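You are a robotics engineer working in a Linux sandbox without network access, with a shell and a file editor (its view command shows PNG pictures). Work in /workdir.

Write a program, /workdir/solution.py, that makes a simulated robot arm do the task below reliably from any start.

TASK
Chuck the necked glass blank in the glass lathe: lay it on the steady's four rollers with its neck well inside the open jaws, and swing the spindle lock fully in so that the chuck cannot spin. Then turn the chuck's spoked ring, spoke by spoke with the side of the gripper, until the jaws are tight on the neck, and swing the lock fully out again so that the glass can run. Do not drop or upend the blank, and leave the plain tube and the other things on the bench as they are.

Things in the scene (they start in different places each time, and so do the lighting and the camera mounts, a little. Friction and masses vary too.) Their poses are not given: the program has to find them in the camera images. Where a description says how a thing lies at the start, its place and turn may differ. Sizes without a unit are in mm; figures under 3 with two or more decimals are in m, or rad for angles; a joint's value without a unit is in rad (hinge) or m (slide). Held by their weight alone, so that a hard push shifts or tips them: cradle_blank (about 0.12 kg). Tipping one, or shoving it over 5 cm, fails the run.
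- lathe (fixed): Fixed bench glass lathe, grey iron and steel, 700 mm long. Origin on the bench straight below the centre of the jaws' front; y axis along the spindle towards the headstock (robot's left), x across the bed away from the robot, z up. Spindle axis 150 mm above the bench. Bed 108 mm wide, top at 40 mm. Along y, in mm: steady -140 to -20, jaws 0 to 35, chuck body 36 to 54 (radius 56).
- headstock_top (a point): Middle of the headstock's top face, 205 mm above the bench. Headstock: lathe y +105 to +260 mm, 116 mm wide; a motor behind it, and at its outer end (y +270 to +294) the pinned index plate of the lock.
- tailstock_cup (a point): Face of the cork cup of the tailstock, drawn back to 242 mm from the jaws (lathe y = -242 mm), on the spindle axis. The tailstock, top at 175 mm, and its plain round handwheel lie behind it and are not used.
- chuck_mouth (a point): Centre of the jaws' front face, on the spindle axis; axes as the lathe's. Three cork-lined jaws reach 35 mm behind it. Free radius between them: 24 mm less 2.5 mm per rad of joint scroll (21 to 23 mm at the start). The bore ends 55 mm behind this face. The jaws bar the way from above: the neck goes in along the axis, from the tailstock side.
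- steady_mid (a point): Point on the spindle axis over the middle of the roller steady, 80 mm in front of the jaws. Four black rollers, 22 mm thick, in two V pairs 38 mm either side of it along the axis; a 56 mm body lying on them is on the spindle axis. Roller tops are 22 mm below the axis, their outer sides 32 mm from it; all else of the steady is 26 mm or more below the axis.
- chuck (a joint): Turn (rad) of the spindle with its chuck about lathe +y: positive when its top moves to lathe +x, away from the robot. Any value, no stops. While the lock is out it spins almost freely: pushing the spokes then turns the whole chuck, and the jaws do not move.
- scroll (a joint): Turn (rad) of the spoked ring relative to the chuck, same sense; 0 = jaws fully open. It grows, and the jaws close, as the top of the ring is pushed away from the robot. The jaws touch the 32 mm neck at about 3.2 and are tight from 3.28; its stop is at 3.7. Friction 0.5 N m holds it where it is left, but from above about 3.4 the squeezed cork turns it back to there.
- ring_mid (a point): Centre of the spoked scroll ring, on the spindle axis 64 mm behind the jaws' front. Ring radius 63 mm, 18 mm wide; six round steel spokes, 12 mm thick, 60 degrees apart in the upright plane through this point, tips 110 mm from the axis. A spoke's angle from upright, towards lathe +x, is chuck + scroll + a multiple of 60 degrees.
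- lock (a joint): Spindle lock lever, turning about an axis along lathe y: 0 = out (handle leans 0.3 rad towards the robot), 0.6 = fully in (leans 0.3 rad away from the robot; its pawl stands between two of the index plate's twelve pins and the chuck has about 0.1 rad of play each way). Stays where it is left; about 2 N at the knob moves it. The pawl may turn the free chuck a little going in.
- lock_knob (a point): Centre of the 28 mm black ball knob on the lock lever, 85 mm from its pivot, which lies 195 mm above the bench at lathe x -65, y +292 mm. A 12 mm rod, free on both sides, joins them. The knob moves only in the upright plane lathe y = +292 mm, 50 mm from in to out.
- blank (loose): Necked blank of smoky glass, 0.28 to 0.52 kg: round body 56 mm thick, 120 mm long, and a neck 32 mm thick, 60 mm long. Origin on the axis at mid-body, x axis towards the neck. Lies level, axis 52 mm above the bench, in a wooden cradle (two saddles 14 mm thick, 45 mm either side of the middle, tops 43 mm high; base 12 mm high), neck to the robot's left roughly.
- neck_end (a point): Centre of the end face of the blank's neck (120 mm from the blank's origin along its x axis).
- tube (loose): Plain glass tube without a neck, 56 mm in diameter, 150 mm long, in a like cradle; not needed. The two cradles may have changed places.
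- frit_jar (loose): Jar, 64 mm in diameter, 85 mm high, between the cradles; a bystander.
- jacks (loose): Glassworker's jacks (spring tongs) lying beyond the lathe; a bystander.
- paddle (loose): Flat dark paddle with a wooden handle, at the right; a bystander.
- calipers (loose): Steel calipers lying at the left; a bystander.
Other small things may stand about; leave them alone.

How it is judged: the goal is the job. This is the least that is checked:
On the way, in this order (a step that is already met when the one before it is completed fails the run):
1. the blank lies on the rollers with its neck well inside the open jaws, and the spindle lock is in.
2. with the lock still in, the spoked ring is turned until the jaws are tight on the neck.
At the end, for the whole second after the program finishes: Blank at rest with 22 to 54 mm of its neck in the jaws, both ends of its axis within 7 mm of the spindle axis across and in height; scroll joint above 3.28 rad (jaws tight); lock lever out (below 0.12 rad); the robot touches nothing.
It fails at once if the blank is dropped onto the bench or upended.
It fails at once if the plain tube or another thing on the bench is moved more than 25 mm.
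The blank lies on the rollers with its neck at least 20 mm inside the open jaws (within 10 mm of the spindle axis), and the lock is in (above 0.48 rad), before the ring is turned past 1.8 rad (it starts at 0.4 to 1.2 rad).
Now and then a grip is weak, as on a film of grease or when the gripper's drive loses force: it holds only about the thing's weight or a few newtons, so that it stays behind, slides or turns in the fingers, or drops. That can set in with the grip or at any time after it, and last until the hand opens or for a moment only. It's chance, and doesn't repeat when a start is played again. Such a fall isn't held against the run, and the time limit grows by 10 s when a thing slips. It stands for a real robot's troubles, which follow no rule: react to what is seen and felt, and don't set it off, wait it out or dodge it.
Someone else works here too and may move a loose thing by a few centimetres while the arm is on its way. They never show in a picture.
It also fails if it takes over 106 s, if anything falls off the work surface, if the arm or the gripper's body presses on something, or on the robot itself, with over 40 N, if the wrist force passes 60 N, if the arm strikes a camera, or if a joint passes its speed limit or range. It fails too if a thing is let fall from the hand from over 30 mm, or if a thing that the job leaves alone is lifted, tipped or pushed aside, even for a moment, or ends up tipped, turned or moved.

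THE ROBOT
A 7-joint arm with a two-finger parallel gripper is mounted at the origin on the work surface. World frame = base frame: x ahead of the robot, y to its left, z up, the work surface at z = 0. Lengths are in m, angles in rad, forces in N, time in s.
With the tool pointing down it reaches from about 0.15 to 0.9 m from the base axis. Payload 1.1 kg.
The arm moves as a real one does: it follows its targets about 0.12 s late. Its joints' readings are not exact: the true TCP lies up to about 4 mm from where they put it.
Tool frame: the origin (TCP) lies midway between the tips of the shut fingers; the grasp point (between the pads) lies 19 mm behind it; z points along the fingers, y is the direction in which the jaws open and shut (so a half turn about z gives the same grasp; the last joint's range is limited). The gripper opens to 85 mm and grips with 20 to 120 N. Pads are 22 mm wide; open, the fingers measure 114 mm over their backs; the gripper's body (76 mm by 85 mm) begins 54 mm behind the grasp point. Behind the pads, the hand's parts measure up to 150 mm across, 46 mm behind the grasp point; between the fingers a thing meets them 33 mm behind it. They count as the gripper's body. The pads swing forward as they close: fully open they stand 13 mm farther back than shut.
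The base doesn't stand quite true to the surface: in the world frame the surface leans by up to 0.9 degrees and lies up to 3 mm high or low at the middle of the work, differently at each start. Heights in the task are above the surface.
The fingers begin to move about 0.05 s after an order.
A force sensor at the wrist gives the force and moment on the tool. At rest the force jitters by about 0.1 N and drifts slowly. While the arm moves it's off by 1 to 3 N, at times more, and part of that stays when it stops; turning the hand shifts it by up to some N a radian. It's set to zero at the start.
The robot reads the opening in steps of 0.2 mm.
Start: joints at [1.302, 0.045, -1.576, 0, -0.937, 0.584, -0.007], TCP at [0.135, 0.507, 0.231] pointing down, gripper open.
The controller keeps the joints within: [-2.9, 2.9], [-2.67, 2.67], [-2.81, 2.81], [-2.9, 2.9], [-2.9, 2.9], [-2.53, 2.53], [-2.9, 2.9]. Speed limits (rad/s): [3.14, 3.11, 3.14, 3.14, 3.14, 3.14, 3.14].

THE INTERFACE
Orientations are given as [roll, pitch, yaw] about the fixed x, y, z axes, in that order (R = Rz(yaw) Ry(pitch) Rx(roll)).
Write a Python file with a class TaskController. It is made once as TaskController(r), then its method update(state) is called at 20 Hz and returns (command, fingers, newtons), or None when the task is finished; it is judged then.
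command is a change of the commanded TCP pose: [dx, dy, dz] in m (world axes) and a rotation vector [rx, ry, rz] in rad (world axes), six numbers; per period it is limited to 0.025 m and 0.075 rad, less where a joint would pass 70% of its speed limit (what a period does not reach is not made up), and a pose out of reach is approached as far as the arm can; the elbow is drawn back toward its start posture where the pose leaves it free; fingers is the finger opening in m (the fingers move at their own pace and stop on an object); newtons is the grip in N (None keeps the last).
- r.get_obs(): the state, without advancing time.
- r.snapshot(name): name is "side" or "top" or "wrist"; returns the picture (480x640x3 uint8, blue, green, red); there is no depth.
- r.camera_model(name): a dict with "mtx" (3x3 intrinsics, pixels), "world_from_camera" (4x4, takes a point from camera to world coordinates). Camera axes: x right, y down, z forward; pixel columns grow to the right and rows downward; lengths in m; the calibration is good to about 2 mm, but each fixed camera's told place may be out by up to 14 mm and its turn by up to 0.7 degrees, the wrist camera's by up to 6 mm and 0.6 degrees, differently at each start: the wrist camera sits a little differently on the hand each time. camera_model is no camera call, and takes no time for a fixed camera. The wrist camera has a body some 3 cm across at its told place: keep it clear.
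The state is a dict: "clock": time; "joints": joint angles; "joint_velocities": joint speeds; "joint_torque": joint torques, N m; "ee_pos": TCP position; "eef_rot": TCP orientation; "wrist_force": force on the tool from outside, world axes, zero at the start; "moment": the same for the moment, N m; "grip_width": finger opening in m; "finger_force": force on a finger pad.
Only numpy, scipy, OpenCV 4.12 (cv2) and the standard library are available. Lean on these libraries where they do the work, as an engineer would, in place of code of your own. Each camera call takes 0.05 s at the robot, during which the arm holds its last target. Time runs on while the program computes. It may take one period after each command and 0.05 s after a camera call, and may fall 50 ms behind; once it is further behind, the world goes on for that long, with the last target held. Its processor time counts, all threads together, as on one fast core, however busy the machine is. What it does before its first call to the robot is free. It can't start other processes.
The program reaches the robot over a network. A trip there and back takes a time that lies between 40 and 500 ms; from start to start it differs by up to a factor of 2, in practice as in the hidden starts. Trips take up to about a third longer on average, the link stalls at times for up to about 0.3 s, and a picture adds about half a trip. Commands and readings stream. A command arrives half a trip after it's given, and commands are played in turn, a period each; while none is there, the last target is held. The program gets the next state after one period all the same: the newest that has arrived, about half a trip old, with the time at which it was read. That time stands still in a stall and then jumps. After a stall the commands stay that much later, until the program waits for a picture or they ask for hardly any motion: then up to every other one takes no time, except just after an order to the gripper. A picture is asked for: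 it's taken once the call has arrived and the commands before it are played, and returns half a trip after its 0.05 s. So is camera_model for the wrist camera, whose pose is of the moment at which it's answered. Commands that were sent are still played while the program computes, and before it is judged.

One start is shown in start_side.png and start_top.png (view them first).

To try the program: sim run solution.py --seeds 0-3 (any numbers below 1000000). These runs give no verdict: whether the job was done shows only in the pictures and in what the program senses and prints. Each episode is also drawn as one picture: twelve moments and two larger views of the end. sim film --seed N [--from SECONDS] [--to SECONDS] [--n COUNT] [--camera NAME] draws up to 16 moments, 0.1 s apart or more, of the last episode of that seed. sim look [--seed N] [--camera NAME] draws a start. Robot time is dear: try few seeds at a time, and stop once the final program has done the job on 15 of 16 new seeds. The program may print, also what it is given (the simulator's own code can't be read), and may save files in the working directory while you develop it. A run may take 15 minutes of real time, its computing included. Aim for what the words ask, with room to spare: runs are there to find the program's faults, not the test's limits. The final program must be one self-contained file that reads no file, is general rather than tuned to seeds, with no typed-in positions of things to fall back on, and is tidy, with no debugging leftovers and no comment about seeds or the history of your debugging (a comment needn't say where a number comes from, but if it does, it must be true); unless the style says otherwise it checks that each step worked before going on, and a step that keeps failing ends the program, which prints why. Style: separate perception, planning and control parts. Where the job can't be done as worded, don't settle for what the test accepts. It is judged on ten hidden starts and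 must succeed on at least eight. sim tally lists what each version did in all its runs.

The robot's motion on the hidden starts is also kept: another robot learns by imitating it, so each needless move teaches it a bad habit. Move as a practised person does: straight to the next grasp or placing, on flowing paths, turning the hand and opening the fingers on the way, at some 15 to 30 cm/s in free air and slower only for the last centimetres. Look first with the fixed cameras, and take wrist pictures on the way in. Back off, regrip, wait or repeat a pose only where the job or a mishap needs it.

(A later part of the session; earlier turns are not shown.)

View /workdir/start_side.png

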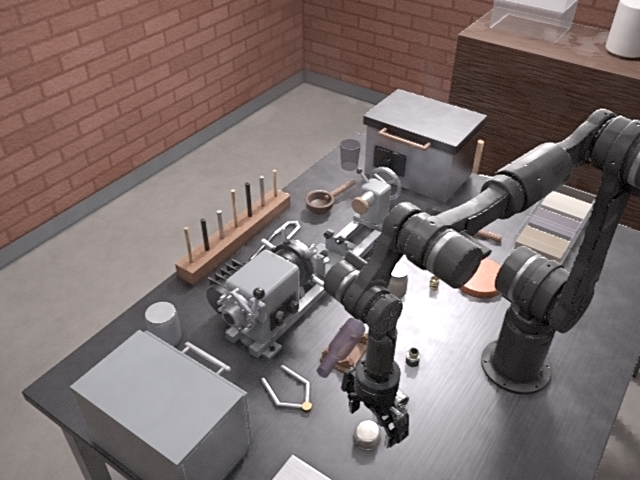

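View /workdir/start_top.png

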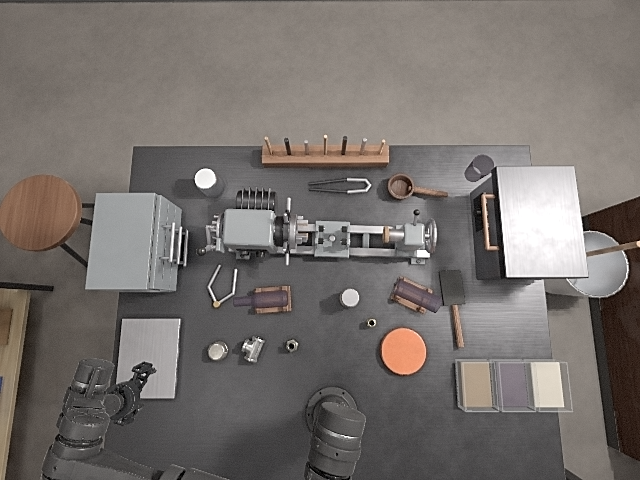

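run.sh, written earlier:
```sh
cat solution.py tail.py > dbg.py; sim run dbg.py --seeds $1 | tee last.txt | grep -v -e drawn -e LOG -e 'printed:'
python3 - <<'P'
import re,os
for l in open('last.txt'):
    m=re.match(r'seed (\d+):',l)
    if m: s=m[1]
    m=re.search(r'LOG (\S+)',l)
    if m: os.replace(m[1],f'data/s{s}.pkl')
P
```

```bash
cd /workdir; ls; awk 'length>120{print FILENAME": "FNR": "length}' solution.py; sed -n 1,560p solution.py
```

```bash
cd /workdir; sed -n '561,$p' solution.py; cat run.sh; cat tail.py
```

```text
a.png
a27.png
a28.png
a29.png
a30.png
a31.png
an.py
b.png
base.py
data
dbg.py
dev.py
explore.py
grab.py
keep.py
last.txt
p0.py
p1.py
pics
run.sh
solution.py
start_side.png
start_top.png
t1.py
t2.py
t3.py
t4.py
t5.py
t5b.py
t6.py
t7.py
t8.py
t9.py
tail.py
v.py
solution.py: 499: 122
"""Chuck the necked glass blank in the glass lathe.

Geometry holds the sizes of the things, perception turns pictures into poses, planning turns
poses into paths, and control plays the paths and checks each step of the job.
Poses are 4x4 matrices. The lathe's frame has its origin at the centre of the jaws' front.
"""
from collections import deque, namedtuple
from itertools import product

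import cv2
import numpy as np
from numpy.linalg import inv, norm
from scipy.interpolate import interp1d
from scipy.ndimage import uniform_filter1d
from scipy.optimize import least_squares, minimize
from scipy.spatial.transform import Rotation

# ====================================================================== geometry

MM = 1e-3
PERIOD = 0.05


def mm(*values):
    return np.array(values, float) * MM


def pose(position=(0, 0, 0), rotvec=(0, 0, 0)):
    T = np.eye(4)
    T[:3, :3] = cv2.Rodrigues(np.array(rotvec, float))[0]
    T[:3, 3] = position
    return T


def rotvec_of(T):
    return Rotation.from_matrix(T[:3, :3]).as_rotvec()


def apply(T, points):
    return np.asarray(points) @ T[:3, :3].T + T[:3, 3]


def box(xs, ys, zs):
    """The grid of points with these coordinates, given in mm."""
    return np.array(list(product(xs, ys, zs)), float) * MM


def turned(profile, sides=36):
    """Points of a body turned about x, from (x, radius) pairs in mm."""
    a = np.linspace(0, 2 * np.pi, sides, endpoint=False)
    return np.vstack([np.c_[np.full(sides, x), r * np.cos(a), r * np.sin(a)] for x, r in profile]) * MM


ALONG_SPINDLE = pose(rotvec=(0, 0, np.pi / 2))   # turns x on to the lathe's y
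POINT_DOWN = pose(rotvec=(np.pi, 0, 0))
SPINDLE_HEIGHT = 150 * MM
CRADLE_HEIGHT = 52 * MM
BODY_RADIUS = 28 * MM
NECK_END = 120 * MM
STEADY_MID = mm(0, -80, 0)
RING_MID = mm(0, 64, 0)
SPOKE_PITCH = np.pi / 3
LOCK_PIVOT = mm(-65, 292, 45)
LOCK_OUT, LOCK_ON_PIN, LOCK_IN = 0.0, 0.38, 0.6   # the pawl reaches the pins at the middle angle
KNOB_RADIUS = 14 * MM
OPEN, SHUT = 85 * MM, 0.0


def knob_place(lock):
    """The knob's centre in the lathe's frame."""
    return LOCK_PIVOT + 85 * MM * np.array([np.sin(lock - 0.3), 0, np.cos(lock - 0.3)])


def upright(T):
    """The pose rolled about its x axis until its y axis is level."""
    return T @ pose(rotvec=(-np.arctan2(T[2, 1], T[2, 2]), 0, 0))


class JobError(Exception):
    """A step has failed for good."""


class Mishap(Exception):
    """The blank is not where it should be and has to be found and taken again."""


# ==================================================================== perception

# A convex piece of a model. sign: +1 brighter than its surroundings, -1 darker, 0 either,
# None if it only hides others. A lower layer hides a higher one.
Part = namedtuple("Part", "points sign layer")

PAD_SIDES = [box([11], [s * 44.45, s * 49.85], [-16.2, -50.6]) for s in (-1, 1)]
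PAD_FACES = [np.vstack([box([11, -10.3], [s * 42.95], [-16.2, -50.6]), box([9, -8.3], [s * 42.95], [-13.1])])
             for s in (-1, 1)]
KNOB = [Part(turned([(13.8 * np.cos(a), 13.8 * np.sin(a)) for a in np.linspace(0, np.pi, 19)]), 0, 1)]
BLANK = [Part(turned([(-60, 23), (-55, 27.8), (40, 27.8), (52, 22.5), (62, 15.9)]), 1, 1),
         Part(turned([(62, 15.9), (120, 15.9)]), 1, 2),
         Part(turned([(62, 15.5), (119, 15.5)]), None, 0)]
ROLLER = apply(ALONG_SPINDLE, turned([(-7.4, 10.8), (7.4, 10.8)]))
STEADY = ([Part(ROLLER + mm(x, y, -33), -1, 1) for x in (-20.6, 20.6) for y in (-38, 38)]
          + [Part(box([-36, 36], [s * 46, s * 60], [-28, -101]), None, 2) for s in (-1, 1)]
          + [Part(box([-62.5, 62.5], [-59, 59], [-101.5]), 1, 3)]
          + [Part(box([s * 27.7, s * 51.4], [-150, 0], [-110]), 1, 4) for s in (-1, 1)])
CHUCK = box([-56, 56], [0, 105], [-10, 56])
SPOKE = turned([(72, 6), (104, 6), (106.3, 5.5), (108.2, 4.2), (109.5, 2.3), (110, 0)], 16)
RING = apply(ALONG_SPINDLE, turned([(-28, 56), (-9, 63), (9, 63), (41, 52)]))
SPOKES = [Part(apply(pose(rotvec=(0, k * SPOKE_PITCH - np.pi / 2, 0)), SPOKE), 0, 1 if abs(k) < 2 else 3)
          for k in range(-2, 3)] + [Part(RING, None, 2)]

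# Spots of the lathe that look light from above, and spots on and beside it that look dark.
LIGHT_SPOTS = np.vstack([box([-45, 0, 45], [118, 180, 248], [55]), box([-40, 40], [-160, -190, -220], [-110]),
                         box([-45, 0, 45], [-80], [-100]), box([0], [-300], [25])])
DARK_SPOTS = np.vstack([box([0], [-160, -220], [-120]), box([-75], [-280, -220, -160, -100, -40, 20], [-150]),
                        box([95], [-280, -220], [-150]), box([-21, 21] * 2, [-42, -118], [-28]),
                        box([-15, 15], [92], [45]), box([75], [130, 180, 230], [0])])


def sample(image, uv):
    flat = uv.reshape(-1, uv.shape[-2], 2).astype(np.float32)
    values = cv2.remap(image, flat, None, cv2.INTER_LINEAR, borderMode=cv2.BORDER_REPLICATE)
    return values.reshape(uv.shape[:-1])


class View:
    """A picture, the camera that took it, and the pixels that are to be ignored."""

    def __init__(self, image, mtx, camera):
        self.image, self.mtx, self.camera = image, mtx, camera
        self.hidden = np.zeros(image.shape[:2], np.uint8)

    def grey(self):
        return cv2.cvtColor(self.image, cv2.COLOR_BGR2GRAY).astype(np.float32)

    def tint(self):
        """How purple each pixel is: about 70 on the glass, about 0 on grey things and wood."""
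        logs = cv2.log(cv2.GaussianBlur(self.image.astype(np.float32), (0, 0), 1.0) + 12)
        tint = logs @ np.float32([500, -850, 350])
        return tint - np.median(tint[::8, ::8])

    def project(self, points):
        local = (points - self.camera[:3, 3]) @ self.camera[:3, :3]
        return local[..., :2] / np.maximum(local[..., 2:], 0.01) * np.diag(self.mtx)[:2] + self.mtx[:2, 2]

    def hull(self, points):
        uv = self.project(points).astype(np.float32)
        corners = cv2.convexHull(uv, returnPoints=False)[:, 0]
        return corners, uv[corners]

    def hide(self, points):
        cv2.fillConvexPoly(self.hidden, self.hull(points)[1].round().astype(np.int32), 1)

    def hide_fingers(self, tool, opening):
        half = opening / 2 / MM
        for s in (-1, 1):
            self.hide(apply(tool, box([-13, 13], [s * (half - 2), s * (half + 16)], [3 - half / 4, -55])))
            self.hide(apply(tool, box([-20, 20], [s * (half - 8), s * 76], [-48, -75])))

    def outline(self, parts, T, spacing=5.0):
        """The visible outline of a model at pose T: model points, outward image normals, signs."""
        height, width = self.hidden.shape
        cover = np.full((height, width), 255, np.uint8)
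        rows = []
        for part in sorted(parts, key=lambda p: -p.layer):
            corners, uv = self.hull(apply(T, part.points))
            cv2.fillConvexPoly(cover, uv.round().astype(np.int32), part.layer)
            if part.sign is None:
                continue
            sides = np.roll(uv, -1, 0) - uv
            lengths = norm(sides, axis=1)
            ends = np.cumsum(lengths)
            along = np.arange(spacing / 2, ends[-1], spacing)
            i = np.searchsorted(ends, along)
            share = ((ends[i] - along) / lengths[i])[:, None]
            points = part.points[corners[i]] * share + part.points[np.roll(corners, -1)[i]] * (1 - share)
            normals = sides[i, ::-1] * [1, -1] / lengths[i, None]
            rows.append(np.c_[points, normals, np.tile([part.sign, part.layer], (len(i), 1))])
        rows = np.vstack(rows)
        u, v = (self.project(apply(T, rows[:, :3])) + 3 * rows[:, 3:5]).round().astype(int).T
        inside = (u > 5) & (u < width - 6) & (v > 5) & (v < height - 6)
        rows, u, v = rows[inside], u[inside], v[inside]
        rows = rows[(cover[v, u] >= rows[:, 6]) & (self.hidden[v, u] == 0)]
        return rows[:, :3], rows[:, 3:5], rows[:, 5]


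# support: the share of the model's visible outline that lies on an edge of the picture.
Fit = namedtuple("Fit", "pose support")


def best_of(fits):
    return max(fits, key=lambda fit: fit.support)


class Edges:
    """Matches the outline of a model to the edges in one channel of a view."""
    FEWEST_POINTS = 15

    def __init__(self, view, channel, coarse=2.0):
        self.view = view
        self.fine = cv2.GaussianBlur(channel, (0, 0), 0.8)
        soft = cv2.GaussianBlur(channel, (0, 0), coarse)
        gx, gy = (cv2.Sobel(soft, -1, *d, scale=1 / 8) for d in ((1, 0), (0, 1)))
        size = cv2.magnitude(gx, gy) + 2.0
        self.gx, self.gy = gx / size, gy / size

    def search(self, parts, guesses, reach, step):
        """The best matching pose among the guesses, each shifted over a level grid."""
        offsets = np.arange(-reach, reach + step / 2, step)
        shifts = np.array(list(product(offsets, offsets, [0.0])))
        scores = np.zeros((len(guesses), len(shifts)))
        for row, T in zip(scores, guesses):
            points, normals, signs = self.view.outline(parts, T, spacing=7.0)
            if len(points) >= self.FEWEST_POINTS:
                uv = self.view.project(apply(T, points) + shifts[:, None])
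                fall = -(sample(self.gx, uv) * normals[:, 0] + sample(self.gy, uv) * normals[:, 1])
                row[:] = np.where(signs == 0, np.abs(fall), fall * signs).mean(1)
        g, s = np.unravel_index(scores.argmax(), scores.shape)
        return pose(shifts[s]) @ guesses[g]

    def nearest_edges(self, uv, normals, signs, reach):
        """For each outline pixel, the edge within reach along its normal, and whether there is one."""
        steps = np.arange(-reach - 1.5, reach + 2)
        fall = -np.diff(sample(self.fine, uv[:, None] + steps[:, None] * normals[:, None]))
        fall = np.where(signs[:, None] == 0, np.abs(fall), fall * signs[:, None])
        middle, before, after = fall[:, 1:-1], fall[:, :-2], fall[:, 2:]
        offsets = np.arange(-reach, reach + 1)
        peaks = middle * (middle >= before) * (middle > after) * np.exp(-(offsets / (reach + 1)) ** 2)
        best = np.arange(len(uv)), peaks.argmax(1)
        bend = np.minimum(before[best] - 2 * middle[best] + after[best], -1e-6)
        offset = offsets[best[1]] + 0.5 * (before[best] - after[best]) / bend
        return uv + offset[:, None] * normals, peaks[best] > 1.5

    def fit(self, parts, start, shift, turn, reaches):
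        """Refine a pose. shift (mm) and turn (rad) say how far off it may be, in the model's axes."""
        sigma = np.r_[mm(*shift), turn]
        x, result = np.zeros(6), Fit(start, 0.0)
        for reach in reaches:
            points, normals, signs = self.view.outline(parts, result.pose)
            if len(points) < self.FEWEST_POINTS:
                return Fit(start, 0.0)
            uv = self.view.project(apply(result.pose, points))
            targets, found = self.nearest_edges(uv, normals, signs, reach)

            def moved(x):
                return start @ pose(x[:3] * sigma[:3], x[3:] * sigma[3:])

            def misses(x):
                return ((self.view.project(apply(moved(x), points)) - targets) * normals).sum(1)[found]

            def residuals(dx):
                miss = misses(x + dx)
                return np.r_[0.5 * miss / (1 + (3 * miss / reach) ** 2) ** 0.35, x + dx]

            x = x + least_squares(residuals, np.zeros(6), method="lm", ftol=1e-3, max_nfev=80).x
            result = Fit(moved(x), np.sum(np.abs(misses(x)) < 1.5) / len(points))
        return result


def wrist_mount(image, mtx, told):
    """The wrist camera's pose in the tool frame, corrected by where it sees the open pads."""
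    view = View(image, mtx, told)
    edges = Edges(view, view.grey())
    pads = [Part(points, 0, 1) for points in PAD_SIDES + PAD_FACES]
    with_light_sides = pads + [Part(points, 1, 1) for points in PAD_SIDES]
    starts = [edges.search(with_light_sides, [pose((0, 0, z))], 7 * MM, 0.7 * MM) for z in mm(-5, -2.5, 0, 2.5, 5)]
    fit = best_of(edges.fit(pads, start, (4, 4, 4), [0.006] * 3, (4, 2)) for start in starts)
    return inv(fit.pose) @ told if fit.support > 0.6 else told


def survey_lathe(view):
    """The lathe's rough pose in the top picture."""
    spots = np.vstack([LIGHT_SPOTS, DARK_SPOTS])
    pattern = np.r_[np.ones(len(LIGHT_SPOTS)), np.zeros(len(DARK_SPOTS))]
    pattern = (pattern - pattern.mean()) / norm(pattern - pattern.mean())

    def likeness(image, places, yaw):
        seen = sample(image, view.project(apply(pose((0, 0, SPINDLE_HEIGHT), (0, 0, yaw)), spots) + places[:, None]))
        seen = seen - seen.mean(1, keepdims=True)
        return seen @ pattern / (norm(seen, axis=1) + 30)

    soft, sharp = (cv2.GaussianBlur(view.grey(), (0, 0), blur) for blur in (2.0, 1.0))
    places, yaws = box(range(300, 850, 10), range(-300, 300, 10), [0]), np.arange(-0.3, 0.31, 0.05)
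    scores = np.array([likeness(soft, places, yaw) for yaw in yaws])
    i, j = np.unravel_index(scores.argmax(), scores.shape)
    start = np.r_[places[j, :2], yaws[i]]
    simplex = start + np.vstack([np.zeros(3), np.diag([0.005, 0.005, 0.02])])
    best = minimize(lambda q: -likeness(sharp, np.array([[q[0], q[1], 0]]), q[2])[0], start, method="Nelder-Mead",
                    options=dict(initial_simplex=simplex, xatol=3e-4, fatol=1e-3))
    if -best.fun < 0.6:
        raise JobError("the lathe is not to be seen in the top picture")
    return pose((*best.x[:2], SPINDLE_HEIGHT), (0, 0, best.x[2]))


def has_neck(view, tint, T):
    """Whether the glass at this pose narrows as the blank does and the plain tube does not."""
    body, neck, beside = (sample(tint, view.project(apply(T, spots))).mean() for spots in (
        box(range(-40, 41, 10), [-12, 0, 12], [0]), box(range(72, 101, 4), [-5, 0, 5], [0]),
        box(range(72, 95, 4), [-24, 24], [0])))
    return neck - beside > 0.43 * body


def survey_blank(view, height):
    """The rough pose of the blank, lying level with its axis at this height; None if it is not seen."""
    cell = 5 * MM
    xs, ys = np.arange(0.0, 0.9, cell), np.arange(-0.6, 0.6, cell)
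    ground = np.stack([*np.meshgrid(xs, ys, indexing="ij"), np.full((len(xs), len(ys)), height)], -1)
    tint = view.tint()
    plan = sample(tint, view.project(ground))
    x, y = np.mgrid[-29:30, -29:30] * cell
    yaws, scores = np.arange(0, 2 * np.pi, np.pi / 18), []
    for yaw in yaws:
        along, across = x * np.cos(yaw) + y * np.sin(yaw), np.abs(y * np.cos(yaw) - x * np.sin(yaw))
        shape = (np.abs(along) < 0.058) & (across < BODY_RADIUS) | (np.abs(along - 0.06) < 0.06) & (across < 0.016)
        window = ((along > -0.08) & (along < 0.135) & (across < 0.042)).astype(np.float32)
        template = (shape - shape.sum() / window.sum()) * window
        spread = cv2.filter2D(plan * plan, -1, window) - cv2.filter2D(plan, -1, window) ** 2 / window.sum()
        match = cv2.filter2D(plan, -1, template / norm(template))
        scores.append(match / np.sqrt(np.abs(spread) + 100 * window.sum()))
    score, turn = np.max(scores, axis=0), np.argmax(scores, axis=0)
    peaks = np.argwhere((score == cv2.dilate(score, np.ones((15, 15)))) & (score > 0.66))
    poses = [pose(ground[i, j], (0, 0, yaws[turn[i, j]])) for i, j in sorted(peaks, key=lambda ij: -score[tuple(ij)])]
    return next((T for T in poses if has_neck(view, tint, T)), None)


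def locate_knob(view, lathe):
    """The centre of the lock's knob, the lever being out."""
    edges = Edges(view, view.grey())
    start = edges.search(KNOB, [lathe @ pose(knob_place(LOCK_OUT))], 36 * MM, 1 * MM)
    return edges.fit(KNOB, start, (20, 20, 4), [1e-3] * 3, (5, 3, 2))


def locate_steady(view, lathe):
    """The lathe's pose from the rollers, plate and rails of its steady."""
    edges = Edges(view, view.grey())
    guesses = [lathe @ pose(STEADY_MID, (0, 0, yaw)) for yaw in (-0.03, 0, 0.03)]
    start = edges.search(STEADY, guesses, 26 * MM, 2 * MM)
    fit = edges.fit(STEADY, start, (15, 15, 6), (0.005, 0.005, 0.03), (8, 5, 3, 2))
    return Fit(fit.pose @ pose(-STEADY_MID), fit.support)


def locate_lying_blank(view, guess, cradled):
    """The pose of the blank near a guess, or None. Out of its cradle, its height and slope are uncertain too."""
    tint = view.tint()
    edges = Edges(view, tint, coarse=3.0)

    def fit_from(rise, shift, turn):
        guesses = [guess @ pose((0, 0, rise), (0, 0, yaw)) for yaw in np.arange(-0.3, 0.31, 0.1)]
        return edges.fit(BLANK, edges.search(BLANK, guesses, 64 * MM, 4 * MM), shift, turn, (14, 8, 4, 3))

    if cradled:
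        fit = fit_from(0.0, (15, 15, 6), (1e-3, 0.01, 0.1))
    else:
        fit = best_of(fit_from(rise, (15, 15, 15), (1e-3, 0.15, 0.1)) for rise in mm(-20, 0, 20))
    sure = fit.support > 0.72 or fit.support > 0.55 and has_neck(view, tint, fit.pose)
    return upright(fit.pose) if sure else None


def locate_held_blank(view, expected):
    """The pose of the blank between the fingers, where it may have slid or turned."""
    edges = Edges(view, view.tint(), coarse=3.0)
    fit = edges.fit(BLANK, expected, (5, 2, 3), (1e-3, 0.02, 0.02), (14, 8, 4, 3))
    if fit.support > 0.75:
        return fit
    guesses = [expected @ pose(mm(x, 0, z), (0, pitch, 0))
               for x, z, pitch in product(range(-40, 31, 10), (-14, -7, 0), np.arange(-0.6, 0.61, 0.1))]
    start = edges.search(BLANK, guesses, 0, 1)
    slid = edges.fit(BLANK, start, (10, 2, 6), (1e-3, 0.1, 0.02), (14, 8, 4, 3))
    return slid if slid.support > fit.support + 0.08 else fit


def locate_spokes(view, lathe, doubt):
    """The pose of the spoked ring, its z axis along the uppermost spoke; the lathe may be off by doubt (mm)."""
    edges = Edges(view, view.grey(), coarse=1.5)
    starts = [edges.search(SPOKES, [lathe @ pose(RING_MID, (0, a + da, 0)) for da in np.radians([-4, -2, 0, 2, 4])],
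                           doubt * MM, 1.5 * MM) for a in np.radians(np.arange(-25, 26, 10))]
    return best_of(edges.fit(SPOKES, start, [doubt / 2] * 3, (0.003, 0.05, 0.005), (3, 2)) for start in starts)


# ====================================================================== planning

# A pose to pass, the speed (m/s) on the way to it, how far from it the corner may be cut,
# the finger opening to take on the way (None keeps it), and how far the commands may lead the readings.
Waypoint = namedtuple("Waypoint", "pose speed blend opening lead", defaults=(0.0, None, np.inf))

TRAVEL, NEAR, WORK, TOUCH = 0.28, 0.15, 0.07, 0.022
ACCELERATION = 0.8
TURN_RADIUS = 0.25               # metres of path that count as much as a radian of turn
GRASP_ALONG, GRASP_DEPTH = 10 * MM, 18 * MM
NECK_DEPTH = 40 * MM
KNOB_DEPTH = 25 * MM             # of the knob's centre behind the TCP
FRONT_LANE = -205 * MM           # the hand passes the spokes here at any height
ABOVE_SPOKES = 128 * MM
# Spoke angles from upright: the earliest at which one is taken, where a stroke ends, and how far it may go on.
FIRST_SPOKE, STROKE_END, STROKE_LIMIT = -0.75, 0.78, 0.95
STROKE_START = STROKE_END - SPOKE_PITCH

# The hand as balls (x, y, z, radius) in the tool frame; the last is the camera.
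FINGER_BALLS = (49, -22, 9), (52, -42, 11), (62, -65, 13), (55, -90, 14)
HAND_BALLS = MM * np.array([(x, s * y, z, r) for s in (-1, 1) for x in (-7, 7) for y, z, r in FINGER_BALLS]
                           + [(0, 0, z, 45) for z in (-110, -150, -190, -230)] + [(80, 21, -143, 24)])
# The lathe as boxes (low corner, high corner) in its own frame, without the spokes.
LATHE_BOXES = MM * np.array([
    ((-62, -380, -150), (62, 300, -98)), ((-58, 105, -150), (58, 300, 55)), ((-82, 120, -90), (0, 240, 5)),
    ((-88, 255, 20), (0, 302, 65)), ((-56, 0, -56), (56, 105, 56)), ((-36, -140, -150), (36, -20, -22)),
    ((-50, -390, -150), (50, -242, 50))])


def trajectory(start, waypoints):
    """A smooth path through the waypoints, one row per period: position, turn from the start, leg number."""
    corners = np.array([np.r_[T[:3, 3], TURN_RADIUS * rotvec_of(T @ inv(start))]
                        for T in [start] + [w.pose for w in waypoints]])
    points, limits, legs = [corners[0]], [0.0], [0]
    for k, waypoint in enumerate(waypoints, 1):
        corner, following = corners[k], corners[min(k + 1, len(waypoints))]
        before, after = points[-1] - corner, following - corner
        cut = min(waypoint.blend, 0.9 * norm(before), 0.6 * norm(after))
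        enter, leave = (corner + side * cut / max(norm(side), 1e-9) for side in (before, after))
        line = np.linspace(points[-1], enter, int(norm(enter - points[-1]) / (2 * MM)) + 3)[1:]
        points += list(line)
        limits += [waypoint.speed] * len(line)
        if cut > 0.1 * MM:
            t = np.linspace(0, 1, int(cut / MM) + 3)[1:, None]
            bend = norm(enter + leave - 2 * corner) / cut
            points += list((1 - t) ** 2 * enter + 2 * t * (1 - t) * corner + t ** 2 * leave)
            limits += [min(waypoint.speed, np.sqrt(2 * ACCELERATION * cut / max(bend, 1e-6)))] * len(t)
        legs += [k - 1] * (len(points) - len(legs))
    points, speeds = np.array(points), np.array(limits[:-1] + [0.0])
    steps = np.maximum(norm(np.diff(points, axis=0), axis=1), 1e-9)
    gain = 2 * ACCELERATION * np.r_[0, np.cumsum(steps)]
    speeding_up = np.minimum.accumulate(speeds ** 2 - gain) + gain
    slowing_down = np.minimum.accumulate((speeds ** 2 + gain)[::-1])[::-1] - gain
    speeds = np.sqrt(np.maximum(np.minimum(speeding_up, slowing_down), 0))
    times = np.r_[0, np.cumsum(2 * steps / (speeds[1:] + speeds[:-1]))]
    ticks = np.clip(np.arange(-1, np.ceil(times[-1] / PERIOD) + 2) * PERIOD, 0, times[-1])
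    path = uniform_filter1d(interp1d(times, points, axis=0)(ticks), 3, axis=0, mode="nearest")
    return np.c_[path / np.repeat([1, TURN_RADIUS], 3), np.interp(ticks, times, legs)]


def hand_at(lathe, place):
    """The tool pointing down at a place in the lathe's frame, jaws across the bed, camera to the headstock."""
    return lathe @ pose(place) @ ALONG_SPINDLE @ POINT_DOWN


def place_of(lathe, T):
    return apply(inv(lathe), T[:3, 3])


def backed_off(tool, distance):
    return tool @ pose((0, 0, -distance))


def clearance(lathe, tool):
    """The gap between the open hand and the lathe."""
    centres, radii = apply(inv(lathe) @ tool, HAND_BALLS[:, :3]), HAND_BALLS[:, 3]
    outside = np.maximum(LATHE_BOXES[:, :1] - centres, centres - LATHE_BOXES[:, 1:]).clip(0)
    to_spokes = np.hypot((np.hypot(centres[:, 0], centres[:, 2]) - 110 * MM).clip(0),
                         (np.abs(centres[:, 1] - RING_MID[1]) - 6 * MM).clip(0))
    return (np.minimum(norm(outside, axis=2).min(0), to_spokes) - radii).min()


def plan_grasp(lathe, blank):
    """The tool's pose round the blank's centre of mass, leaning about its axis just enough to clear the lathe."""
    options = []
    for lean in np.radians([0, -8, 8, -16, 16, -24, 24, -32, 32]):
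        grasp = upright(blank) @ pose((GRASP_ALONG, 0, 0), (lean, 0, 0)) @ POINT_DOWN @ pose((0, 0, GRASP_DEPTH))
        gap = min(clearance(lathe, backed_off(grasp, d)) for d in mm(0, 30, 60, 90, 120))
        options.append((min(gap, 14 * MM), grasp))
    return max(options, key=lambda option: option[0])[1]


def knob_hand(lathe, lock, direction, gap=0.0):
    """The open hand astride the knob, the pad that pushes it in this direction a gap away from it."""
    reach = direction * (OPEN / 2 - KNOB_RADIUS - gap)
    return hand_at(lathe, knob_place(lock) + [reach, 0, -KNOB_DEPTH])


def knob_view(lathe):
    return backed_off(knob_hand(lathe, LOCK_OUT, 1, 14 * MM), 65 * MM)


def path_to_knob(lathe):
    view = knob_view(lathe)
    return [Waypoint(pose(-0.15 * lathe[:3, 0]) @ view, TRAVEL, 0.12), Waypoint(view, TRAVEL)]


def path_over_knob(lathe, lock, direction):
    return [Waypoint(backed_off(knob_hand(lathe, lock, direction, 9 * MM), 55 * MM), TRAVEL, 0.03, OPEN)]


def path_of_swing(lathe, start, end):
    """Down beside the knob, then along its arc until it presses lightly on the stop.

    Going in, the hand is slow from where the pawl may land on a pin.
    """
    direction = np.sign(end - start)
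    slow_from = max(start, LOCK_ON_PIN - 0.03) if end == LOCK_IN else LOCK_OUT + 0.04
    path = [Waypoint(knob_hand(lathe, start, direction, 9 * MM), NEAR, 0.008)]
    path += [Waypoint(knob_hand(lathe, lock, direction), WORK, 0.004) for lock in np.linspace(start, slow_from, 3)]
    return path + [Waypoint(knob_hand(lathe, end, direction, -3 * MM), TOUCH, lead=16 * MM if end == LOCK_IN else np.inf)]


def path_off_knob(lathe, lock, direction):
    free = knob_hand(lathe, lock, direction, 8 * MM)
    return [Waypoint(free, NEAR, 0.007), Waypoint(backed_off(free, 55 * MM), TRAVEL, 0.02)]


def blank_view(grasp):
    return backed_off(grasp, 80 * MM)


def path_to_blank(lathe, tool, grasp):
    """From above the lathe or the bench to the pose for the picture of the blank."""
    view, above = blank_view(grasp), backed_off(grasp, 170 * MM)
    here, goal = place_of(lathe, tool), place_of(lathe, above)
    if norm(np.cross(tool[:3, 3] - grasp[:3, 3], grasp[:3, 2])) < 60 * MM:
        return [Waypoint(view, TRAVEL, 0, OPEN)]
    path = [Waypoint(above, TRAVEL, 0.07, OPEN), Waypoint(view, TRAVEL)]
    if here[0] > FRONT_LANE and max(here[1], goal[1]) > 0:
        # Out into the lane in front of the lathe, so as to pass the headstock and the spokes.
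        ahead = np.clip(goal[1], here[1] - 150 * MM, here[1] + 150 * MM)
        lane = [FRONT_LANE + 30 * MM, ahead, here[2] - 10 * MM] if here[1] > 0 else [FRONT_LANE, *here[1:]]
        path.insert(0, Waypoint(hand_at(lathe, lane), TRAVEL, 0.07))
    return path


def path_aside(tool, home):
    """Up and back towards the start, out of the top camera's view of the bench."""
    return [Waypoint(pose((0, 0, max(0.34 - T[2, 3], 0))) @ T, TRAVEL, 0.05) for T in (tool, home)]


def path_to_grasp(grasp):
    return [Waypoint(backed_off(grasp, 48 * MM), NEAR, 0.012), Waypoint(grasp, 0.1)]


def steady_view(lathe):
    """The pose from which the camera sees the steady beside the held blank."""
    return hand_at(lathe, mm(-100, -130, 50))


def lies_on_steady(lathe, T):
    x, _, z = place_of(lathe, T)
    return abs(x) < 30 * MM and z > -50 * MM


def path_off_steady(lathe, tool):
    """Draw the neck out of the jaws and lift the blank back to the view of the steady."""
    drawn_back = pose(lathe[:3, :3] @ [0, min(-130 * MM - place_of(lathe, tool)[1], 0), 3 * MM]) @ tool
    return [Waypoint(drawn_back, WORK, 0.005), Waypoint(pose(mm(0, 0, 50)) @ drawn_back, NEAR, 0.03),
            Waypoint(steady_view(lathe), TRAVEL)]


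def path_to_steady(lathe, grasp):
    """Lift the blank above the things on the bench and carry it round the spokes."""
    if lies_on_steady(lathe, grasp):
        return path_off_steady(lathe, grasp)
    x, y, _ = place_of(lathe, grasp)
    high = grasp.copy()
    high[:3, 3] = apply(lathe, [min(x, FRONT_LANE) if y > -100 * MM else x, y, 10 * MM])
    path = [Waypoint(backed_off(grasp, 45 * MM), NEAR, 0.02), Waypoint(high, TRAVEL, 0.045)]
    if y > -20 * MM:
```

```text
        path.append(Waypoint(hand_at(lathe, [FRONT_LANE + 15 * MM, -80 * MM, 45 * MM]), TRAVEL, 0.06))
    return path + [Waypoint(steady_view(lathe), TRAVEL)]


def path_from_steady(lathe, tool):
    """Carry the blank back and set it down with the hand at this pose."""
    way_back = [w._replace(speed=TRAVEL) for w in path_to_steady(lathe, tool)[-2::-1]]
    return way_back + [Waypoint(backed_off(tool, 15 * MM), WORK, 0.002), Waypoint(tool, TOUCH)]


def blank_on_axis(lathe, depth, raised=0.0):
    """The blank along the spindle, the end of its neck this deep in the jaws."""
    return lathe @ pose((0, depth - NECK_END, raised)) @ ALONG_SPINDLE


def hand_on_axis(lathe, in_hand, depth, raised=0.0):
    """The tool's pose, upright across the bed, that holds the blank along the spindle."""
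    held = inv(POINT_DOWN) @ in_hand
    roll = np.arctan2(held[2, 1], held[2, 2])
    return blank_on_axis(lathe, depth, raised) @ pose(rotvec=(roll, 0, 0)) @ inv(in_hand)


def can_insert(lathe, in_hand):
    """Whether the fingers are on the blank's body and will keep clear of the lathe."""
    along = inv(in_hand)[0, 3]
    return abs(along) < 42 * MM and clearance(lathe, hand_on_axis(lathe, in_hand, NECK_DEPTH)) > 2 * MM


def seating(lathe, blank):
    """How deep the neck is in the jaws, and how far the blank's ends are from the spindle axis."""
    ends = apply(inv(lathe) @ blank, [[NECK_END, 0, 0], [-60 * MM, 0, 0]])
    return ends[0, 1], norm(ends[:, [0, 2]], axis=1).max()


def is_seated(lathe, blank):
    """Whether the blank is on the spindle axis with its neck well inside the jaws."""
    depth, off_axis = seating(lathe, blank)
    return abs(depth - NECK_DEPTH) < 9 * MM and off_axis < 9 * MM


def would_stay(lathe, blank):
    """Whether the rollers and the jaws would carry the blank if it were let go."""
    depth, off_axis = seating(lathe, blank)
    return depth > 10 * MM and off_axis < 20 * MM


def path_of_insertion(lathe, in_hand):
    """Down in front of the jaws, in along the axis just above the rollers, and down on to them."""
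    steps = ((-17, 40, TRAVEL, 30), (-15, 2, 0.12, 6), (-4, 2, WORK, 1), (6, 2, TOUCH, 1),
             (NECK_DEPTH / MM, 2, WORK, 2), (NECK_DEPTH / MM, -3, TOUCH, 0))
    return [Waypoint(hand_on_axis(lathe, in_hand, depth * MM, raised * MM), speed, blend * MM)
            for depth, raised, speed, blend in steps]


def path_off_blank(lathe, tool):
    """Up from the rollers and over the spokes, shutting the fingers."""
    return [Waypoint(backed_off(tool, 50 * MM), NEAR, 0.01), Waypoint(backed_off(tool, 95 * MM), TRAVEL, 0.04),
            Waypoint(hand_at(lathe, mm(-40, 0, 140)), TRAVEL, 0.04, SHUT)]


def path_to_ring_view(lathe):
    return [Waypoint(hand_at(lathe, mm(-60, 64, 140)), TRAVEL, 0, SHUT)]


def spoke_contact(angle):
    """Where, from the ring's centre, the upright shut fingers' tip is when their back touches a spoke.

    A spoke that leans towards the fingers rests its round tip on them; one that leans away rests its shaft.
    """
    s, c = np.sin(angle), np.cos(angle)
    if angle < 0:
        return mm(104 * s - 20, 0, 104 * c - 20)
    return mm(94 * s - 6 * c - 14, 0, 94 * c + 6 * s - 10)


def spoke_hand(lathe, angle, offset=(0, 0, 0)):
    """The hand at a spoke. It leans with a spoke that points so far towards it that it would wedge."""
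    lean = min(angle - STROKE_START, 0)
    return hand_at(lathe @ pose(RING_MID, (0, lean, 0)), spoke_contact(angle - lean) + offset)


def pushed_angle(lathe, tool):
    """The angle of the spoke that the fingers are pushing."""
    local = inv(lathe) @ tool
    lean = np.arctan2(-local[0, 2], -local[2, 2])
    angles = np.linspace(-0.8, 1.2, 41)
    reach = local[0, 3] * np.cos(lean) - local[2, 3] * np.sin(lean)
    return lean + np.interp(reach, [spoke_contact(a)[0] for a in angles], angles)


def path_behind_spoke(lathe, angle):
    """Down into the gap behind a spoke."""
    return [Waypoint(spoke_hand(lathe, angle, mm(-16, 0, 46)), TRAVEL, 0.025),
            Waypoint(spoke_hand(lathe, angle, mm(-11, 0, 0)), NEAR, 0.008)]


def path_of_stroke(lathe, start, end, careful_from=-np.inf):
    """Push a spoke from one angle to another, slower from where the jaws may meet the neck."""
    path = []
    for angle in np.linspace(start, end, int((end - start) / 0.12) + 2):
        hand = spoke_hand(lathe, angle)
        if angle > careful_from:
            path.append(Waypoint(hand, 0.05, 0.004, lead=28 * MM))
        else:
            path.append(Waypoint(hand, 0.2 if start < angle < STROKE_START else 0.09, 0.004))
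    return path


def path_of_nudge(lathe, angle):
    """Turn the free chuck by somewhat less than half the pitch of the pins, too slowly for it to run on."""
    return path_behind_spoke(lathe, angle) + [Waypoint(spoke_hand(lathe, angle, mm(-4, 0, 0)), WORK, 0.002),
                                              Waypoint(spoke_hand(lathe, angle + 0.2), 0.03)]


def path_off_spoke(lathe, tool):
    """Back from the spoke and up above the tips."""
    x, y, z = place_of(lathe, tool)
    return [Waypoint(hand_at(lathe, [x - 9 * MM, y, z + 9 * MM]), NEAR, 0.008),
            Waypoint(hand_at(lathe, [min(x - 20 * MM, 18 * MM), y, ABOVE_SPOKES]), TRAVEL, 0.03)]


# ======================================================================= control

SENSOR_TO_TCP = 183 * MM
CLOSING_GRIP, CARRYING_GRIP = 25.0, 70.0


def never():
    return False


class Arm:
    """Plays paths as commands. Its moves are generators that yield one command per period."""

    def __init__(self, state):
        self.readings = deque(maxlen=3)
        self.sense(state)
        self.target = self.tool
        self.opening, self.grip = OPEN, CLOSING_GRIP

    def sense(self, state):
        self.tool = pose(state["ee_pos"], Rotation.from_euler("xyz", state["eef_rot"]).as_rotvec())
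        self.width = state["grip_width"]
        self.still = np.abs(state["joint_velocities"]).max() < 0.02
        self.readings.append((state["wrist_force"], state["moment"]))
        self.force, self.moment = np.mean(self.readings, axis=0)

    def command(self, target):
        change = np.r_[target[:3, 3] - self.target[:3, 3], rotvec_of(target @ inv(self.target))]
        self.target = target
        return change, self.opening, self.grip

    def hold(self, seconds, until=never):
        """Keep still for a time, or until a condition is met; returns whether it was."""
        for _ in range(round(seconds / PERIOD)):
            if until():
                return True
            yield self.command(self.target)
        return until()

    def move(self, waypoints, stop=never):
        """Follow a path; returns whether it was cut short, by stop() or because the hand does not follow."""
        start = self.target
        path = trajectory(start, waypoints)
        along = interp1d(np.arange(len(path)), path, axis=0)
        index, waited = 0.0, 0.0
        while index < len(path) - 1:
            if stop() or waited > 2.0:
                return True
            here, ahead = path[int(index)], path[int(index) + 1]
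            passed = waypoints[:int(here[6]) + 1]
            heading = (ahead[:3] - here[:3]) / max(norm(ahead[:3] - here[:3]), 1e-9)
            pace = np.clip(3 * (1 - (self.target[:3, 3] - self.tool[:3, 3]) @ heading / passed[-1].lead), 0, 1)
            waited = waited + PERIOD if pace < 0.1 else 0.0
            index = min(index + pace, len(path) - 1)
            self.opening = next((w.opening for w in reversed(passed) if w.opening is not None), self.opening)
            row = along(index)
            target = pose(rotvec=row[3:6]) @ start
            target[:3, 3] = row[:3]
            yield self.command(target)
        return False

    def settle(self):
        """Wait for the readings to show that the last commands have been played."""
        yield from self.hold(0.2)
        yield from self.hold(0.8, lambda: self.still)

    def give_way(self):
        """Take back the commands that have run ahead of a blocked hand."""
        position = self.tool[:3, 3]
        while norm(rest := position - self.target[:3, 3]) > 0.1 * MM:
            yield self.command(pose(rest * min(1, 12 * MM / norm(rest))) @ self.target)

    def pushing(self, newtons):
        """A stop condition: the force has changed by this much from now."""
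        rest = self.force
        return lambda: norm(self.force - rest) > newtons


class RingGauge:
    """Feels the torque on the scroll ring, and how far it has risen above the ring's own friction."""

    def __init__(self, arm, lathe):
        self.arm, self.lathe = arm, lathe
        self.rest, self.age = (arm.force, arm.moment), 0
        self.friction = []

    def note(self, jaws_free):
        """Call once a period. The first readings are from before the hand set off, and give the zero."""
        self.age += 1
        if self.age <= 5:
            self.rest = self.arm.force, self.arm.moment
        elif jaws_free and (torque := self.torque()) > 0.3:
            self.friction.append(torque)

    def torque(self):
        """In N m. The sideways force is taken from the moment, which reads truer while the arm moves."""
        local = inv(self.lathe) @ self.arm.tool
        force = (self.arm.force - self.rest[0]) @ self.arm.tool[:3, :3]
        moment = (self.arm.moment - self.rest[1]) @ self.arm.tool[:3, :3]
        contact = mm(0, 14, -15)
        force[1] = (contact[1] * force[2] - moment[0]) / (SENSOR_TO_TCP + contact[2])
        return -np.cross(apply(local, contact), local[:3, :3] @ force)[1]

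    def rise(self):
        return self.torque() - (np.median(self.friction) if len(self.friction) > 5 else 0.6)


class TaskController:
    """The job, step by step."""
    TRIES = 4
    SURELY_FREE, MOST_TURN = 1.85, 3.7   # rad of the ring's turn: before the jaws can touch, and past its stop
    # N m above the ring's friction: the cork is touched; stop pushing; the jaws are tight.
    TOUCH_RISE, STOP_RISE, TIGHT_RISE = 0.15, 0.45, 0.6

    def __init__(self, r):
        self.robot = r
        self.arm = Arm(r.get_obs())
        self.home = self.arm.tool
        self.lathe = self.lock_frame = self.top_error = self.mount = self.wrist_mtx = None
        self.job = self.run()

    def update(self, state):
        self.arm.sense(state)
        try:
            return next(self.job, None)
        except JobError as error:
            print(f"Stopped: {error}.")
            return None

    def run(self):
        blank = self.survey()
        yield from self.find_lock()
        yield from self.lock_spindle()
        yield from self.chuck_blank(path_off_knob(self.lock_frame, LOCK_IN, 1), self.top_error @ blank)
        yield from self.tighten()
        yield from self.unlock_spindle()
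        print("Done: the blank is chucked and the lock is out.")

    # ------------------------------------------------------------------ looking

    def fixed_view(self, name):
        model = self.robot.camera_model(name)
        return View(self.robot.snapshot(name), model["mtx"], model["world_from_camera"])

    def wrist_view(self):
        yield from self.arm.hold(0.1)
        image = self.robot.snapshot("wrist")
        self.arm.readings.clear()
        self.arm.sense(self.robot.get_obs())
        view = View(image, self.wrist_mtx, self.arm.tool @ self.mount)
        view.hide_fingers(self.arm.tool, self.arm.width)
        return view

    def survey(self):
        """Find the lathe and the blank from above, and the wrist camera's place on the hand."""
        top = self.fixed_view("top")
        self.lathe = survey_lathe(top)
        blank = survey_blank(top, CRADLE_HEIGHT)
        if blank is None:
            raise JobError("the blank is not to be seen in the top picture")
        image, model = self.robot.snapshot("wrist"), self.robot.camera_model("wrist")
        self.arm.sense(self.robot.get_obs())
        self.wrist_mtx = model["mtx"]
        self.mount = wrist_mount(image, self.wrist_mtx, inv(self.arm.tool) @ model["world_from_camera"])
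        return blank

    def look_for(self, name, locate, least_support):
        """Locate a thing in a wrist picture, shifting the hand for another if it is not clearly seen."""
        for _ in range(self.TRIES - 1):
            fit = locate((yield from self.wrist_view()))
            if fit.support > least_support:
                return fit.pose
            yield from self.arm.move([Waypoint(pose(mm(-15, 0, 8)) @ self.arm.target, NEAR)])
        raise JobError(f"{name} cannot be made out in the wrist pictures")

    # ----------------------------------------------------------------- the lock

    def find_lock(self):
        """Go to the knob; where it is seen also tells by how much the top camera is out."""
        yield from self.arm.move(path_to_knob(self.lathe))
        knob = yield from self.look_for("the lock's knob", lambda view: locate_knob(view, self.lathe), 0.55)
        self.top_error = pose(knob[:3, 3] - apply(self.lathe, knob_place(LOCK_OUT)))
        self.lathe = self.lock_frame = self.top_error @ self.lathe

    def lock_spindle(self):
        """Swing the lock in. If its pawl lands squarely on a pin, turn the chuck a little and swing again."""
        frame, lead_in, start = self.lock_frame, [], LOCK_OUT
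        for _ in range(self.TRIES):
            if (yield from self.swing_lock(lead_in, start, LOCK_IN)):
                return
            print("Mishap: the lock's pawl stands on a pin.")
            start = LOCK_ON_PIN
            lathe, angle = yield from self.find_spoke(path_off_knob(frame, start, 1), 9)
            if (yield from self.arm.move(path_of_nudge(lathe, angle), self.arm.pushing(15))):
                yield from self.arm.give_way()
            lead_in = path_off_spoke(lathe, self.arm.target) + path_over_knob(frame, start, 1)
        raise JobError("the lock does not go in")

    def unlock_spindle(self):
        frame = self.lock_frame
        lead_in = path_off_spoke(self.lathe, self.arm.target) + path_over_knob(frame, LOCK_IN, -1)
        for _ in range(self.TRIES):
            if (yield from self.swing_lock(lead_in, LOCK_IN, LOCK_OUT)):
                yield from self.arm.move(path_off_knob(frame, LOCK_OUT, -1))
                return
            lead_in = []
        raise JobError("the lock does not come out")

    def swing_lock(self, lead_in, start, end):
        """Push the lever; returns whether its stop is felt where the stop should be."""
        arm, frame, direction = self.arm, self.lock_frame, np.sign(end - start)
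        forward = direction * frame[:3, 0]
        at_stop = knob_hand(frame, end, direction)[:3, 3]

        def to_go():
            return (at_stop - arm.tool[:3, 3]) @ forward

        def push():
            return np.cross(arm.tool[:3, 2], arm.moment) @ forward / (SENSOR_TO_TCP - KNOB_DEPTH)

        def stop_felt():
            return to_go() < 5 * MM and arm.still and push() > 5.0

        yield from arm.move(lead_in + path_of_swing(frame, start, end),
                            lambda: push() > (9 if to_go() < 25 * MM else 18))
        for overlap in mm(3.5, 6, 8):
            if (yield from arm.hold(0.7, stop_felt)):
                return True
            if push() > 9:
                break
            yield from arm.move([Waypoint(knob_hand(frame, end, direction, -overlap), TOUCH)], lambda: push() > 12)
        yield from arm.give_way()
        return False

    # ---------------------------------------------------------------- the blank

    def chuck_blank(self, lead_in, blank):
        """Take the blank and lay it on the rollers; find it and start again after a mishap."""
        for mishaps in range(self.TRIES):
            try:
                if mishaps:
                    blank = yield from self.find_again(blank, thorough=mishaps > 1)
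                blank = yield from self.approach_blank([] if mishaps else lead_in, blank, cradled=not mishaps)
                if not is_seated(self.lathe, blank):
                    in_hand = yield from self.pick_up(blank)
                    yield from self.lay_in(in_hand, blank)
                return
            except Mishap as mishap:
                print(f"Mishap: {mishap}.")
        raise JobError("the blank could not be laid in the lathe")

    def see_lying_blank(self, guess, cradled):
        view = yield from self.wrist_view()
        view.hide(apply(self.lathe, CHUCK))
        return locate_lying_blank(view, guess, cradled)

    def approach_blank(self, lead_in, guess, cradled):
        """Go above the blank and return its pose. One that has fallen must be seen to lie still."""
        arm = self.arm
        for _ in range(2 * self.TRIES):
            if guess[:2, 0] @ guess[:2, 3] < -0.93 * norm(guess[:2, 3]):
                raise JobError("the blank's neck points at the robot, beyond the turn of the wrist")
            tool = lead_in[-1].pose if lead_in else arm.target
            yield from arm.move(lead_in + path_to_blank(self.lathe, tool, plan_grasp(self.lathe, guess)))
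            blank = yield from self.see_lying_blank(guess, cradled)
            if blank is None:
                raise Mishap("the blank is not where it was seen")
            if cradled or norm(blank[:3, 3] - guess[:3, 3]) < 3 * MM:
                return blank
            guess = blank
        raise Mishap("the blank keeps rolling")

    def has_lost_blank(self):
        return self.arm.width < 46 * MM

    def pick_up(self, blank):
        """Grasp the blank and carry it to the steady; returns its pose in the hand."""
        arm = self.arm
        grasp = plan_grasp(self.lathe, blank)
        if (yield from arm.move(path_to_grasp(grasp), arm.pushing(9))):
            yield from arm.give_way()
            raise Mishap("the hand met something on its way down")
        arm.opening, arm.grip = SHUT, CLOSING_GRIP
        yield from arm.hold(0.2)
        arm.grip = CARRYING_GRIP
        if (yield from arm.move(path_to_steady(self.lathe, grasp), self.has_lost_blank)):
            raise Mishap("the blank slipped out of the fingers")
        return inv(grasp) @ blank

    def see_held_blank(self, view, in_hand):
        """The held blank's pose in the world, or None if it hangs in the fingers beyond recognition."""
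        if self.has_lost_blank():
            raise Mishap("the blank slipped out of the fingers")
        held = locate_held_blank(view, self.arm.tool @ in_hand)
        return held.pose if held.support > 0.45 else None

    def lay_in(self, in_hand, source):
        """Line the held blank up with the spindle, slide its neck into the jaws and let go."""
        arm = self.arm
        for _ in range(self.TRIES - 1):
            view = yield from self.wrist_view()
            blank = self.see_held_blank(view, in_hand)
            if blank is not None:
                in_hand = inv(arm.tool) @ blank
            if blank is None or not can_insert(self.lathe, in_hand):
                break
            for part in BLANK:
                view.hide(apply(blank, part.points))
            steady = locate_steady(view, self.lathe)
            if steady.support < 0.5:
                yield from arm.move([Waypoint(pose(mm(-15, 0, 8)) @ arm.target, NEAR)])
                continue
            self.lathe = steady.pose
            if (yield from self.insert(in_hand)):
                return
            yield from arm.move(path_off_steady(self.lathe, arm.target), self.has_lost_blank)
        yield from arm.move(path_from_steady(self.lathe, source @ inv(in_hand)), arm.pushing(8))
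        raise Mishap("the blank, held as it was, could not be put into the jaws")

    def insert(self, in_hand):
        """Slide the neck in, and let go if the blank is seen to be seated; returns whether it was."""
        arm, lathe = self.arm, self.lathe
        pushing = arm.pushing(11)
        if (yield from arm.move(path_of_insertion(lathe, in_hand), lambda: pushing() or self.has_lost_blank())):
            yield from arm.give_way()
        view = yield from self.wrist_view()
        view.hide(apply(lathe, CHUCK))
        blank = self.see_held_blank(view, in_hand)
        if blank is None or not would_stay(lathe, blank):
            return False
        if not is_seated(lathe, blank):
            raise Mishap("the blank slid in the fingers on its way into the jaws")
        arm.opening = OPEN
        yield from arm.hold(0.15)
        return True

    def find_again(self, last_seen, thorough):
        """Open the hand and look for the blank: below the hand, from the fixed cameras, then with the arm aside."""
        arm, lathe = self.arm, self.lathe
        arm.opening = OPEN
        yield from arm.hold(0.3)
        if lies_on_steady(lathe, arm.target):
            last_seen = blank_on_axis(lathe, place_of(lathe, arm.target)[1] + NECK_END - GRASP_ALONG)
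        above = blank_view(plan_grasp(lathe, last_seen))
        if norm(arm.target[:3, 3] - above[:3, 3]) < 0.1:
            yield from arm.move([Waypoint(above, NEAR)])
            if (blank := (yield from self.see_lying_blank(last_seen, False))) is not None:
                return blank
        if not thorough:
            yield from arm.hold(0.5)
            for camera in ("top", "side"):
                if (blank := self.survey_fallen_blank(camera)) is not None:
                    return blank
        yield from arm.move(path_aside(arm.target, self.home))
        if (blank := self.survey_fallen_blank("top")) is None:
            raise JobError("the blank is lost from sight")
        return blank

    def survey_fallen_blank(self, camera):
        """The blank's rough pose: on the bench or in its cradle, or else on top of the lathe."""
        view = self.fixed_view(camera)
        if camera == "top":
            view.camera = self.top_error @ view.camera
        blank = survey_blank(view, (BODY_RADIUS + CRADLE_HEIGHT) / 2)
        if blank is not None and place_of(self.lathe, blank)[0] < -70 * MM:
            return blank
        blank = survey_blank(view, SPINDLE_HEIGHT)
        return blank if blank is not None and abs(place_of(self.lathe, blank)[0]) < 70 * MM else None

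    # ----------------------------------------------------------------- the ring

    def find_spoke(self, lead_in, doubt):
        """Go above the ring; returns the lathe's pose as seen there and the angle of the spoke to push."""
        yield from self.arm.move(lead_in + path_to_ring_view(self.lathe))
        ring = yield from self.look_for("the spokes", lambda view: locate_spokes(view, self.lathe, doubt), 0.55)
        lathe = pose(ring[:3, 3] - apply(self.lathe, RING_MID)) @ self.lathe
        return lathe, (rotvec_of(inv(lathe) @ ring)[1] - FIRST_SPOKE) % SPOKE_PITCH + FIRST_SPOKE

    def tighten(self):
        """Look at the spokes and turn the ring; look again if the hand does not meet them as it should."""
        arm = self.arm
        lead_in, free_turn = path_off_blank(self.lathe, arm.target), self.SURELY_FREE
        for _ in range(self.TRIES - 1):
            self.lathe, angle = yield from self.find_spoke(lead_in, 3)
            if (yield from self.push_spokes(angle, free_turn)):
                return
            print("Mishap: the spokes did not feel as expected.")
            yield from arm.give_way()
            lead_in, free_turn = path_off_spoke(self.lathe, arm.target), 0.0
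        raise JobError("the jaws could not be tightened")

    def push_spokes(self, angle, free_turn):
        """Push spoke after spoke until the torque shows that the cork is squeezed; returns whether it did."""
        arm, lathe = self.arm, self.lathe
        gauge, overloaded = RingGauge(arm, lathe), arm.pushing(28)
        origin = angle   # where the spoke in hand stood before the ring was turned

        def turn():
            return pushed_angle(lathe, arm.tool) - origin

        def resisted():
            jaws_free = turn() < free_turn
            gauge.note(jaws_free)
            return gauge.rise() > (2 if jaws_free else 1) * self.STOP_RISE or overloaded()

        path = path_behind_spoke(lathe, angle)
        while angle - origin < self.MOST_TURN:
            stopped = yield from arm.move(path + path_of_stroke(lathe, angle, STROKE_END, origin + free_turn), resisted)
            if stopped or STROKE_END - origin > free_turn:
                yield from arm.settle()
                reached = pushed_angle(lathe, arm.tool)
                astray = norm(arm.tool[:3, 3] - spoke_hand(lathe, reached)[:3, 3]) > 8 * MM
                if astray or gauge.torque() < 0.2 or stopped and turn() < free_turn:
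                    return False
                if (yield from self.nip_up(gauge)):
                    return True
            angle = pushed_angle(lathe, arm.target) - SPOKE_PITCH
            origin -= SPOKE_PITCH
            path = path_off_spoke(lathe, arm.target) + path_behind_spoke(lathe, angle)
        return False

    def nip_up(self, gauge):
        """Push on while the jaws are nearly tight and the stroke has room; returns whether they are tight."""
        arm, lathe = self.arm, self.lathe
        while gauge.rise() < self.TIGHT_RISE:
            angle = pushed_angle(lathe, arm.target)
            touched = gauge.rise() > self.TOUCH_RISE
            if angle > (STROKE_LIMIT if touched else STROKE_END) - 0.03:
                return False
            step = (self.TIGHT_RISE + 0.2 - gauge.rise()) / 2.5
            yield from arm.move(path_of_stroke(lathe, angle, min(angle + step, STROKE_LIMIT))[1:])
            yield from arm.settle()
        return True
cat solution.py tail.py > dbg.py; sim run dbg.py --seeds $1 | tee last.txt | grep -v -e drawn -e LOG -e 'printed:'
python3 - <<'P'
import re,os
for l in open('last.txt'):
    m=re.match(r'seed (\d+):',l)
    if m: s=m[1]
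    m=re.search(r'LOG (\S+)',l)
    if m: os.replace(m[1],f'data/s{s}.pkl')
P


# ---- development logging
import pickle as _pk, time as _tm, os as _os
_LOG=dict(states=[],calls=[])
def _wrap(name):
    f=globals()[name]
    def g(*a,**k):
        t=_tm.process_time(); v=a[0]
        rec=dict(name=name,clock=_LOG['states'][-1][0]['clock'] if _LOG['states'] else 0)
        rec['args']=[dict(image=x.image,mtx=x.mtx,camera=x.camera,hidden=x.hidden.copy()) if isinstance(x,View) else x for x in a]; rec['kw']=k
        r=f(*a,**k); rec['out']=tuple(r) if isinstance(r,tuple) else r; rec['dt']=_tm.process_time()-t; _LOG['calls'].append(rec); return r
    globals()[name]=g
for _n in [n for n in list(globals()) if n.startswith(('locate_','survey_')) or n in('spoke_angle','wrist_mount','plan_grasp')]: _wrap(_n)
_Base=TaskController
class TaskController(_Base):
    def update(s,st):
        try: out=_Base.update(s,st)
        except Exception:
            s.save(); raise
        g=s.job;names=[]
        while g is not None and getattr(g,'gi_frame',None): names.append(g.gi_code.co_name+':%d'%g.gi_frame.f_lineno); g=g.gi_yieldfrom
        if out is not None and _os.path.exists('inject.txt'):
            where,t0,t1,op=open('inject.txt').read().split()
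            if any(n.startswith(where) for n in names) and (s.arm.grip>50) and 'n' not in _LOG: _LOG['n']=0
            if 'n' in _LOG:
                _LOG['n']+=1
                if float(t0)<=_LOG['n']*.05<float(t1) and (where!="insert" or "insert" in str(names)): out=(out[0],max(out[1],float(op)),out[2])
            elif float(t0)<0 and any(n.startswith(where) for n in names): out=(out[0],max(out[1],float(op)),out[2])
        _LOG['states'].append((st,s.arm.target,s.arm.opening,names))
        if out is None or (st['clock']>103 and not _LOG.get('saved')): s.save()
        return out
    def save(s):
        _LOG['saved']=1; _LOG['lathe']=getattr(s,'lathe',None); _LOG['lock']=getattr(s,'lock_frame',None)
        f='data/r_%d_%d.pkl'%(_tm.time()*1000%1e9,_os.getpid()); _pk.dump(_LOG,open(f,'wb')); print('LOG',f)
```

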